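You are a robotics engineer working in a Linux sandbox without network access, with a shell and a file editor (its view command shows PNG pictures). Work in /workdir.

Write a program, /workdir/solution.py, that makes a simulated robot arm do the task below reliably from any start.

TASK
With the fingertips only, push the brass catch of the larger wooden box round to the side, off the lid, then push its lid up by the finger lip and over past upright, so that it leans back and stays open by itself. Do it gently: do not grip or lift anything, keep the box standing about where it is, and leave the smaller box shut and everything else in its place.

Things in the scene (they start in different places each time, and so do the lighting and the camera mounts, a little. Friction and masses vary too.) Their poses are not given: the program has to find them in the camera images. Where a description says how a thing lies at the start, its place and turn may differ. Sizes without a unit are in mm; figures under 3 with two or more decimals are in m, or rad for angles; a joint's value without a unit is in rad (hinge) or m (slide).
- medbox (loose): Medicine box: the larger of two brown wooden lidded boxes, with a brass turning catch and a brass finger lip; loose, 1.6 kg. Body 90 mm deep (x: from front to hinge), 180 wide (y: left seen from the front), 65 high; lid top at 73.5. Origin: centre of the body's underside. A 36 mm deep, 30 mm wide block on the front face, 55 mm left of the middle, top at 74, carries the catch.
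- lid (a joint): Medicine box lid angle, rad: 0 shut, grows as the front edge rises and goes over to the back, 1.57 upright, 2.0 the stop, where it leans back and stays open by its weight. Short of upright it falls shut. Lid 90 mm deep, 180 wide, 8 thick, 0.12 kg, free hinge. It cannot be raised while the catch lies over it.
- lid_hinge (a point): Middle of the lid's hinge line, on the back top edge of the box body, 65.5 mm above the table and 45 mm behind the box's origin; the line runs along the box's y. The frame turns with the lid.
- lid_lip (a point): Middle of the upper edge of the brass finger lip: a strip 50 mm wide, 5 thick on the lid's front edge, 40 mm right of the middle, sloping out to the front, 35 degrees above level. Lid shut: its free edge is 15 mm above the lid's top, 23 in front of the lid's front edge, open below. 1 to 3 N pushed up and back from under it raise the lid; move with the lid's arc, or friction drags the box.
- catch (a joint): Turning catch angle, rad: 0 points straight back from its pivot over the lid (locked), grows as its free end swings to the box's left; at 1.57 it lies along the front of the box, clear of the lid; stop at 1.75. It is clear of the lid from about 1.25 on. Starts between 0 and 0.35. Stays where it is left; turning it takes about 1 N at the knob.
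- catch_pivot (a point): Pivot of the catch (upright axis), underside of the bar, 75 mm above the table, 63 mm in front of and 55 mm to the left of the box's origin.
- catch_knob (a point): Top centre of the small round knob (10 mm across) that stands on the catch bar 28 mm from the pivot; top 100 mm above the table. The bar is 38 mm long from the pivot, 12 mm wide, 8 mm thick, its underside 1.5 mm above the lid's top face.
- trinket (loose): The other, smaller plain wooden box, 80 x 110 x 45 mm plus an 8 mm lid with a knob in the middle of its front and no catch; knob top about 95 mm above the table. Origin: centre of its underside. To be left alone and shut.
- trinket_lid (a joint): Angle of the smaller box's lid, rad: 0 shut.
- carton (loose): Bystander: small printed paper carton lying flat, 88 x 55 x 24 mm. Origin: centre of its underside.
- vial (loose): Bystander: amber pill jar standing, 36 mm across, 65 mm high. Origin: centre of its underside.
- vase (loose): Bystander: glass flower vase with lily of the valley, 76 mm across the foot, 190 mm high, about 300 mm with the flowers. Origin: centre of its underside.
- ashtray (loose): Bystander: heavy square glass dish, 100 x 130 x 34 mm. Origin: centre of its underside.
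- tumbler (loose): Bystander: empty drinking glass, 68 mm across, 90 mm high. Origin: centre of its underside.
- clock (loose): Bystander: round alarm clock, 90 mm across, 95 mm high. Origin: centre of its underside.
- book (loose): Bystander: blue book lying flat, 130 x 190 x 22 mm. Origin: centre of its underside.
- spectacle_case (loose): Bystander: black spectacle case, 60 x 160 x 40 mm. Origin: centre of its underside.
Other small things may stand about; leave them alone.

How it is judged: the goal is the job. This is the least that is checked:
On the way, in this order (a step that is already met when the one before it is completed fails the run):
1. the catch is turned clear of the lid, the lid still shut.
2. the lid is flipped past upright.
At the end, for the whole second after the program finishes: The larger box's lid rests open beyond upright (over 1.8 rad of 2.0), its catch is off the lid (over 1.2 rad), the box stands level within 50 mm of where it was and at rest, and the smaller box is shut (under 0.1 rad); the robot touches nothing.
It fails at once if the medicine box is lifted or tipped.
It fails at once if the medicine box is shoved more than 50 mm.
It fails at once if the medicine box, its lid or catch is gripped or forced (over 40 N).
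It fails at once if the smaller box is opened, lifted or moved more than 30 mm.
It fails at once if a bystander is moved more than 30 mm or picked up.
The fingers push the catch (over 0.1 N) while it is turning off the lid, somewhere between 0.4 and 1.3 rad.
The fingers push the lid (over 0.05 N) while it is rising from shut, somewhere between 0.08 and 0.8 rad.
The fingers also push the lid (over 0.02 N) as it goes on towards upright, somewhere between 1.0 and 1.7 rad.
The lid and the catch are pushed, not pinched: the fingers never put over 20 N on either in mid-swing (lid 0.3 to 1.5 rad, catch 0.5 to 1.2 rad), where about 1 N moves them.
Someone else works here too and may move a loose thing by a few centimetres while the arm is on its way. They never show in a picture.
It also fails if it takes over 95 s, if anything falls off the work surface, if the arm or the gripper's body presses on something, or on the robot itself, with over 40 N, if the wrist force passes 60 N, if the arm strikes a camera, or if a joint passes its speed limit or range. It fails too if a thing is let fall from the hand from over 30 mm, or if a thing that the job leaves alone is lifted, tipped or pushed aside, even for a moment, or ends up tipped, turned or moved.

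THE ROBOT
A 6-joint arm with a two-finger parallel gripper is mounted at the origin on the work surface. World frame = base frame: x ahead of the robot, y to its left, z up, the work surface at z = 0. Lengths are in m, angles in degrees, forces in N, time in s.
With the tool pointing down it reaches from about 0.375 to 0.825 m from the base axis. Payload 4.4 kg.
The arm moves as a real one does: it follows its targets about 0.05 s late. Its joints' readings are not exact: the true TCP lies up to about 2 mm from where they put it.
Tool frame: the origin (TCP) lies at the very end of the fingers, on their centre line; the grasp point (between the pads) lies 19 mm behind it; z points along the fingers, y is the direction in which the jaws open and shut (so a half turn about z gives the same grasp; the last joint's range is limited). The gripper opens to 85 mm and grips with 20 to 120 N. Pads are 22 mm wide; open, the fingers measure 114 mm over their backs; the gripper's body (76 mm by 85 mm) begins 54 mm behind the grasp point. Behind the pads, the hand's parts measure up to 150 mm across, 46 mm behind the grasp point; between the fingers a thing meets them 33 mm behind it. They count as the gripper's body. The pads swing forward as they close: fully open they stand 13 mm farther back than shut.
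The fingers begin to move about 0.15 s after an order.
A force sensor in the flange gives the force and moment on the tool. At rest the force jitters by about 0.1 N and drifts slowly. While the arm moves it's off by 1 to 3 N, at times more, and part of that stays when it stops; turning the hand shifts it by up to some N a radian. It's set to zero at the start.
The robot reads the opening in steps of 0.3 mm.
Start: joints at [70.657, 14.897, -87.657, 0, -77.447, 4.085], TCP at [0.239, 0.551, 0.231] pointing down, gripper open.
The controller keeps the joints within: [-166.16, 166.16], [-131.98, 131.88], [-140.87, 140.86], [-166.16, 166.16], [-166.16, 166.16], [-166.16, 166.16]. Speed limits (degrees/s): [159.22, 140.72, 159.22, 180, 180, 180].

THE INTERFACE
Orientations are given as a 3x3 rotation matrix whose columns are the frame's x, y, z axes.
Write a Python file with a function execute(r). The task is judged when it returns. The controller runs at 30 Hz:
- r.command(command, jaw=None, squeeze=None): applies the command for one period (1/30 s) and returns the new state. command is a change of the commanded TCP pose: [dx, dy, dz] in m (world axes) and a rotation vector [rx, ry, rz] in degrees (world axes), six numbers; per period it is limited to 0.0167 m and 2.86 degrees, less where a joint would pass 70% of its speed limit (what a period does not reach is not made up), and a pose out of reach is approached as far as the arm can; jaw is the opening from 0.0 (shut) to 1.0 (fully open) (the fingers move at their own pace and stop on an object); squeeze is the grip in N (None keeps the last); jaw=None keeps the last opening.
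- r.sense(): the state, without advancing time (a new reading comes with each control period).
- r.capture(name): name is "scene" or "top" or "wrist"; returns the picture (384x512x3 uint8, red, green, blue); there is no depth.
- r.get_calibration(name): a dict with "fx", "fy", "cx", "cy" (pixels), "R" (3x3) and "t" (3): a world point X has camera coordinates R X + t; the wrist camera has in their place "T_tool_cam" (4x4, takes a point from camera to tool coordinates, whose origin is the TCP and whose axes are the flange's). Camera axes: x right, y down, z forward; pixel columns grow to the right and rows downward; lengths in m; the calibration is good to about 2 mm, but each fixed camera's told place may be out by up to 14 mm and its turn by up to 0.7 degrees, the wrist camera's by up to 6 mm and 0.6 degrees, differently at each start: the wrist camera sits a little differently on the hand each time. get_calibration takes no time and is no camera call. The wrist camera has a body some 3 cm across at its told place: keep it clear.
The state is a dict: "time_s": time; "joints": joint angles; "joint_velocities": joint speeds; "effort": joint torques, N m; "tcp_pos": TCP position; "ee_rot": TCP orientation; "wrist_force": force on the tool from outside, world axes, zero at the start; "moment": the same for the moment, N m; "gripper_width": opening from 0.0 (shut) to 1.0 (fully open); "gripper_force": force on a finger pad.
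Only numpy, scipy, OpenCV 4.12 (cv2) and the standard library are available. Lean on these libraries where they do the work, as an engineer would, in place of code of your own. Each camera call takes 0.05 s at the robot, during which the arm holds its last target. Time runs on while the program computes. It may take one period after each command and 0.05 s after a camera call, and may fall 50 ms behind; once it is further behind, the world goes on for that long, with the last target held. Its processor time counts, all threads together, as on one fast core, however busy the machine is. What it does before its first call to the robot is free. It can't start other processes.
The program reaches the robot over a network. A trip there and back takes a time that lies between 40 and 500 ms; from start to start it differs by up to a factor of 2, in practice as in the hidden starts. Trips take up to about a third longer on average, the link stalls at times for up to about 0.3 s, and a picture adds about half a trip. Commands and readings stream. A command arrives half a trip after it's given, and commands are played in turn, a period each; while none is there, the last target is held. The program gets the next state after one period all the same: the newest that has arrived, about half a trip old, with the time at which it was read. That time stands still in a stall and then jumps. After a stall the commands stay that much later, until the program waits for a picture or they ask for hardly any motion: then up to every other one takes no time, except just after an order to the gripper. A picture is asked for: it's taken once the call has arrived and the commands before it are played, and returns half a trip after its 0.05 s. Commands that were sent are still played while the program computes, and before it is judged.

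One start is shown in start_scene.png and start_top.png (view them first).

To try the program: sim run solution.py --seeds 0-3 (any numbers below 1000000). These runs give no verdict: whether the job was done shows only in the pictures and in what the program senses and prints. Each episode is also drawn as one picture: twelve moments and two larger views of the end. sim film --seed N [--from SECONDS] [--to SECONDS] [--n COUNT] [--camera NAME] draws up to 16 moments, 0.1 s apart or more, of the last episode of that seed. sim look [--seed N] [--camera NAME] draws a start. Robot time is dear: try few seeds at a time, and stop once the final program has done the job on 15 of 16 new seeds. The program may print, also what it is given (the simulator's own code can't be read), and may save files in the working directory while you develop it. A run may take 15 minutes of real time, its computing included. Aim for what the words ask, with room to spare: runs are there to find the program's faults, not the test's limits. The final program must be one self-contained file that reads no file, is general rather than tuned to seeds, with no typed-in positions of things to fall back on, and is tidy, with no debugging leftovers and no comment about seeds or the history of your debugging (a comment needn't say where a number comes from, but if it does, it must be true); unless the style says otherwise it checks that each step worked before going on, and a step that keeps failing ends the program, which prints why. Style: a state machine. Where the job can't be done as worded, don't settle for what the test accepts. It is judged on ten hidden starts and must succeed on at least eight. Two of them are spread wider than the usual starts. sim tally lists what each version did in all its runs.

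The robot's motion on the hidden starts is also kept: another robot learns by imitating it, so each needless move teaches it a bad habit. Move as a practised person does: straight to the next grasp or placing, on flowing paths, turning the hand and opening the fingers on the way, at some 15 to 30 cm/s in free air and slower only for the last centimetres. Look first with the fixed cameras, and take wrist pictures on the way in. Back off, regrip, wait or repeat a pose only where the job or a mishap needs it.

View /workdir/start_scene.png

View /workdir/start_top.png

```bash
cd /workdir; ls -la; sim --help; sim run --help; sim look --help; sim film --help; nproc; python3 -c "import cv2,scipy,numpy;print(cv2.__version__,scipy.__version__,numpy.__version__)"; pip list 2>/dev/null
```

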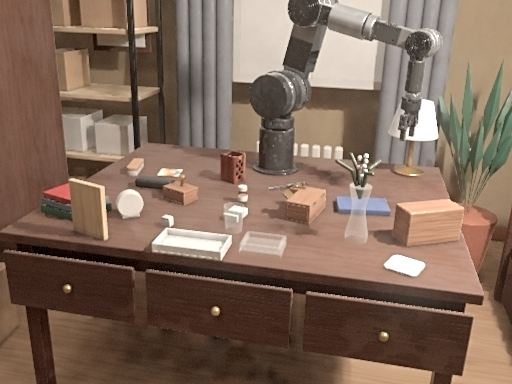

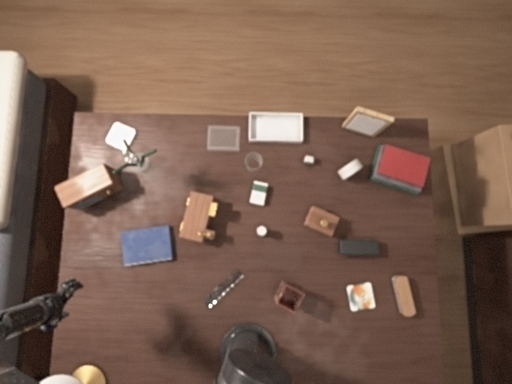

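```text
total 532
drwxr-xr-x  3 agent agent   4096 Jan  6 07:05 .
drwxr-xr-x 23 root  root    4096 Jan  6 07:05 ..
drwxr-xr-x  2 agent agent   4096 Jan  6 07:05 pics
-rw-r--r--  1 agent agent 278925 Jan  1  1970 start_scene.png
-rw-r--r--  1 agent agent 247078 Jan  1  1970 start_top.png
usage: sim [-h] {run,look,film,tally} ...

positional arguments:
  {run,look,film,tally}

options:
  -h, --help            show this help message and exit
usage: sim run [-h] [--seeds SEEDS] [--film] program

positional arguments:
  program

options:
  -h, --help     show this help message and exit
  --seeds SEEDS
  --film
usage: sim look [-h] [--seed SEED] [--camera CAMERA]

options:
  -h, --help       show this help message and exit
  --seed SEED
  --camera CAMERA
usage: sim film [-h] [--seed SEED] [--from START] [--to STOP] [--n N]
                [--camera CAMERA]

options:
  -h, --help       show this help message and exit
  --seed SEED
  --from START
  --to STOP
  --n N
  --camera CAMERA
4
4.12.0 1.16.1 2.3.5
```

```bash
cd /workdir; for s in 0 1 2; do sim look --seed $s; done; sim look --seed 0 --camera wrist; ls pics; sim tally
```

```text
picture: /workdir/pics/look_1.png
picture: /workdir/pics/look_2.png
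picture: /workdir/pics/look_3.png
picture: /workdir/pics/look_4.png
look_1.png
look_2.png
look_3.png
look_4.png
no runs yet
```

View /workdir/pics/look_1.png

View /workdir/pics/look_2.png

View /workdir/pics/look_4.png

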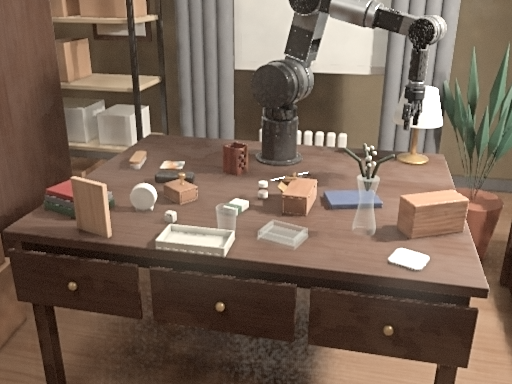

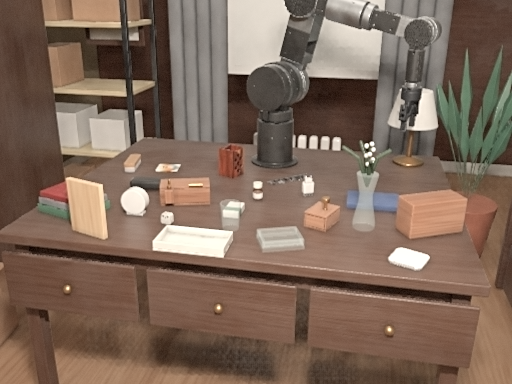

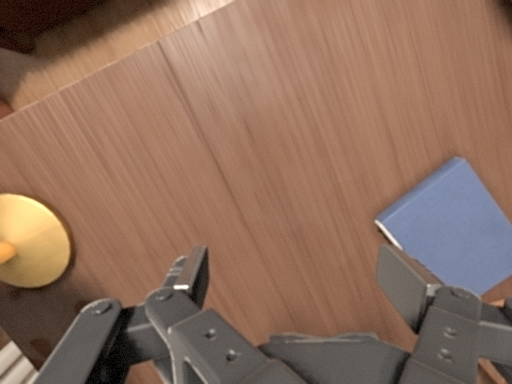

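```bash
cd /workdir; mkdir -p d; for s in $(seq 0 23); do f=$(sim look --seed $s --camera top | awk '{print $2}'); cp $f d/top_$s.png; done; python3 -c "
import cv2,numpy as np
ims=[cv2.imread(f'd/top_{s}.png') for s in range(24)]
print(ims[0].shape)
for k in range(2):
  c=[cv2.resize(i[90:384,40:460],None,fx=1.2,fy=1.2,interpolation=cv2.INTER_CUBIC) for i in ims[k*12:k*12+12]]
  cv2.imwrite(f'd/m{k}.png',np.vstack([np.hstack(c[i*3:i*3+3]) for i in range(4)]))
"
```

View /workdir/d/m0.png

View /workdir/d/m1.png

```text
(384, 512, 3)
```

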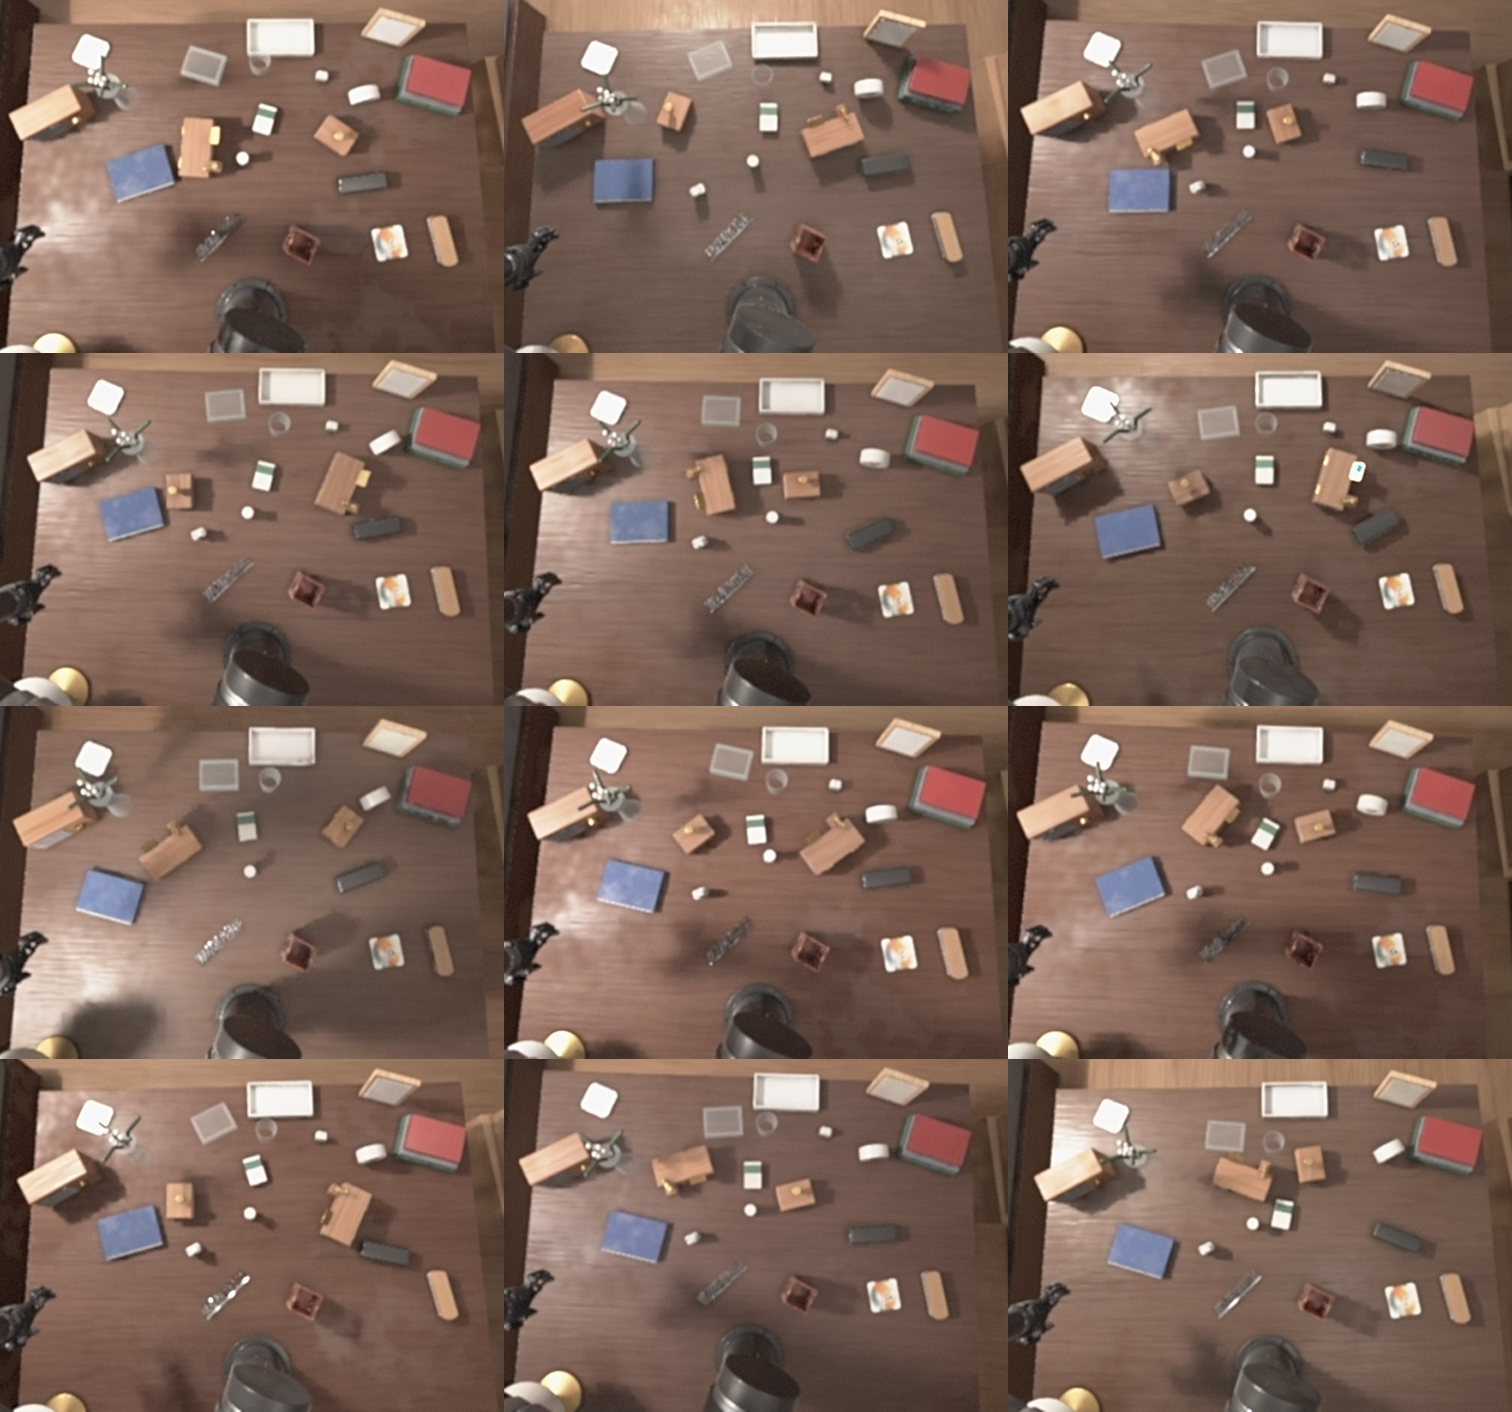

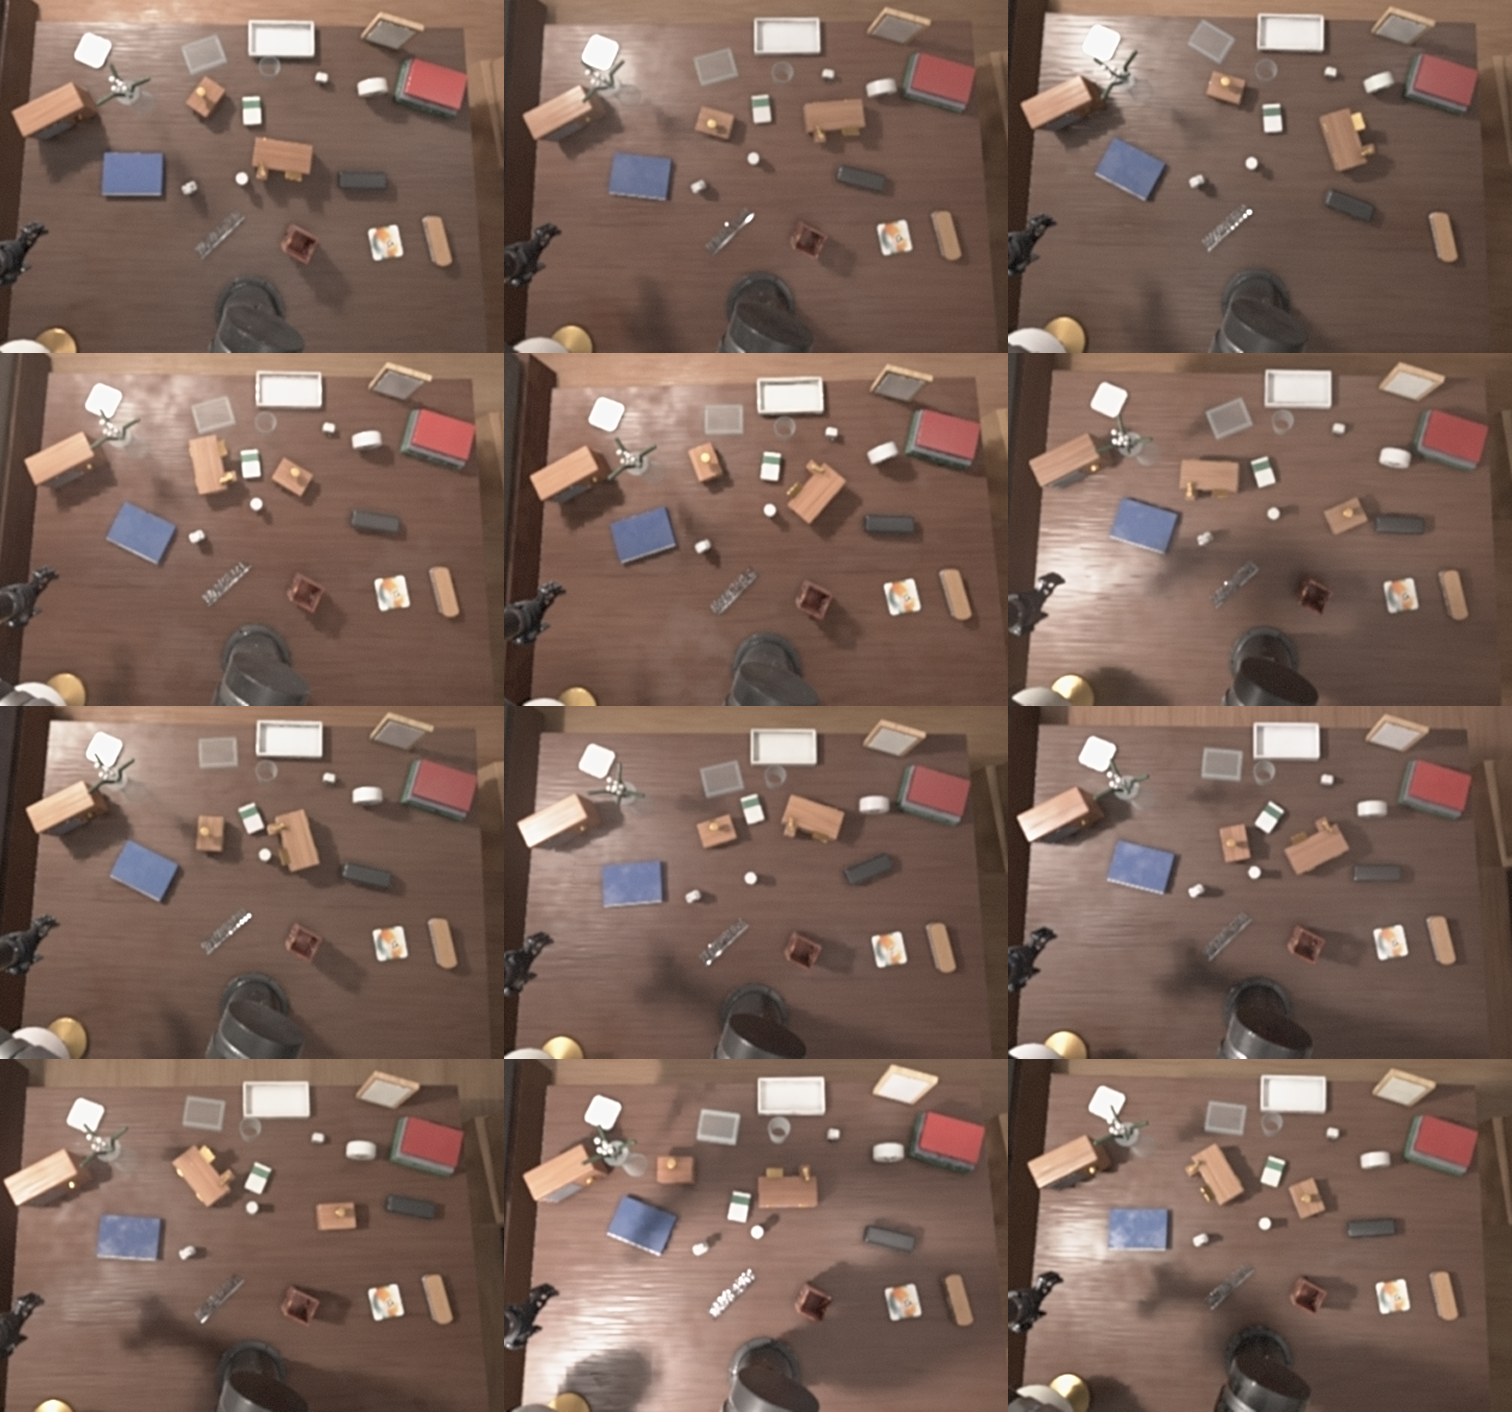

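```bash
cd /workdir; cat > ex1.py <<'E'
import numpy as np, cv2, pickle
from scipy.spatial.transform import Rotation as Ro
def execute(r):
    log=[];pics=[]
    cal={n:r.get_calibration(n) for n in('top','scene','wrist')}
    print(cal)
    s=r.sense(); print(s)
    def cap(n):
        t=r.sense()['time_s']; im=r.capture(n); s=r.sense(); pics.append((n,im,s)); print(n,t,s['time_s'],s['tcp_pos'],cur[0])
    cur=[np.array(s['tcp_pos']),np.array(s['ee_rot'])]
    for n in('top','scene','wrist'): cap(n)
    c=cal['top'];R=np.array(c['R']);t=np.array(c['t'])
    o=-R.T@t;d=R.T@np.array([(206.7-c['cx'])/c['fx'],(212.5-c['cy'])/c['fy'],1]);B=o+d*(0.0735-o[2])/d[2]
    print(B)
    def go(p,Rm,T,jaw=None):
        n=int(T*30);rv=Ro.from_matrix(Rm@cur[1].T).as_rotvec(degrees=True);dp=p-cur[0]
        u=np.linspace(0,1,n+1);w=np.diff(10*u**3-15*u**4+6*u**5)
        for k in w: log.append(r.command(np.r_[dp*k,rv*k],jaw=jaw,squeeze=20))
        cur[0]=p;cur[1]=Rm
    R0=cur[1].copy()
    Rz=lambda a:Ro.from_euler('z',a,degrees=True).as_matrix()
    go(np.r_[B[:2]+[-.05,0],.25],Rz(-60)@R0,2.5,0);cap('wrist')
    go(np.r_[B[:2],.18],Rz(-60)@R0,1);cap('wrist')
    go(np.r_[B[:2]+[-.04,-.03],.13],Rz(-100)@R0,1.2);cap('wrist')
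    go(np.r_[B[:2]+[0,-.08],.15],Ro.from_euler('x',25,degrees=True).as_matrix()@Rz(-150)@R0,1.5);cap('wrist');cap('scene');cap('top')
    go(np.r_[B[:2]+[0,-.08],.2],Ro.from_euler('y',-20,degrees=True).as_matrix()@Rz(-60)@R0,1.8);cap('wrist');cap('scene')
    pickle.dump((cal,log,pics),open('d/ex1.pkl','wb'))
E
sim run ex1.py --seeds 0; python3 -c "
import pickle,cv2,numpy as np
cal,log,pics=pickle.load(open('d/ex1.pkl','rb'))
w=[p[1][...,::-1] for p in pics[2:]]
cv2.imwrite('d/m.png',np.vstack([np.hstack(w[i*3:i*3+3]) for i in range(3)]))"
```

View /workdir/d/m.png

```text
seed 0: ran (16.81 s)
  peaks (forces smoothed over 0.04 s; joint_speed as a share of its limit): {'wrist_N': 0.85, 'joint_speed': 0.33}
  printed:
    {'top': {'fx': 306.8349058712566, 'fy': 306.8349058712566, 'cx': 251.55754646552066, 'cy': 192.85733384641637, 'R': array([[-0.01300996, -0.9999146 ,  0.0012378 ],
           [-0.99018027,  0.01271096, -0.13921732],
           [ 0.1391897 , -0.00303686, -0.99026108]]), 't': array([-0.00185527,  0.59912004,  1.14649992])}, 'scene': {'fx': 523.7959069577147, 'fy': 523.7959069577147, 'cx': 251.25229262761027, 'cy': 188.9103708243231, 'R': array([[-0.2219432 ,  0.97496952,  0.01325346],
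           [ 0.35543739,  0.09355442, -0.93000636],
           [-0.90796777, -0.20169782, -0.36730439]]), 't': array([ 0.11309505, -0.11976464,  2.4246053 ])}, 'wrist': {'fx': 280.4768803788589, 'fy': 280.4768803788589, 'cx': 256.2710576754143, 'cy': 193.7292147215058, 'T_tool_cam': array([[-1.12412718e-03, -9.63439626e-01, -2.67923168e-01,
             6.90631484e-02],
           [ 9.99999332e-01, -1.15539199e-03, -4.09669595e-05,
            -1.68352107e-02],
           [-2.70087091e-04, -2.67923035e-01,  9.63440281e-01,
            -1.42109820e-01],
           [ 0.00000000e+00,  0.00000000e+00,  0.00000000e+00,
             1.00000000e+00]])}}
    {'time_s': 0.0, 'joints': array([ 7.06563433e+01,  1.49254848e+01, -8.76866449e+01,  4.69712869e-03,
           -7.74466585e+01,  4.08307372e+00]), 'joint_velocities': array([ 0.04155137, -0.02371538, -0.07585114, -0.02676802, -0.06370642,
            0.00539612]), 'effort': array([-3.75021826e-03, -5.64401135e+01,  4.66421438e+01, -1.30548052e+00,
           -1.45422943e-02,  2.37714825e-03]), 'tcp_pos': array([0.23839579, 0.55026842, 0.23073945]), 'ee_rot': array([[ 3.97500425e-01,  9.17601896e-01, -4.15364049e-04],
           [ 9.17601413e-01, -3.97500642e-01, -9.41619099e-04],
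           [-1.02913895e-03, -6.84464697e-06, -9.99999470e-01]]), 'wrist_force': array([0., 0., 0.]), 'moment': array([-3.02623582e-05, -4.25801048e-04,  2.57571482e-04]), 'gripper_force': 0.0, 'gripper_width': 0.9984074941451989}
    top 0.0 0.4833 [0.23836375 0.5502633  0.23071496] [0.23839579 0.55026842 0.23073945]
    scene 0.4833 1.15 [0.23839385 0.55025078 0.23071451] [0.23839579 0.55026842 0.23073945]
    wrist 1.15 1.8 [0.23838556 0.55025315 0.2307161 ] [0.23839579 0.55026842 0.23073945]
    [0.52267845 0.15898577 0.0735    ]
    wrist 4.2917 4.975 [0.47218042 0.15923621 0.24935343] [0.47267845 0.15898577 0.25      ]
    wrist 5.9583 6.6667 [0.52325653 0.15921389 0.18100694] [0.52267845 0.15898577 0.18      ]
    wrist 7.8583 8.5667 [0.48404485 0.12994725 0.13206171] [0.48267845 0.12898577 0.13      ]
    wrist 10.0583 10.8 [0.52272313 0.07878997 0.15022194] [0.52267845 0.07898577 0.15      ]
    scene 10.8 11.4583 [0.52279029 0.07883239 0.15039884] [0.52267845 0.07898577 0.15      ]
    top 11.4583 12.1333 [0.52277483 0.07881535 0.15039363] [0.52267845 0.07898577 0.15      ]
    wrist 13.9333 14.6167 [0.52325821 0.07961685 0.20106553] [0.52267845 0.07898577 0.2       ]
    scene 14.6167 15.3083 [0.52243435 0.07927333 0.1998296 ] [0.52267845 0.07898577 0.2       ]
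seed 0 drawn, picture: /workdir/pics/film_1_0.png
1 run
```

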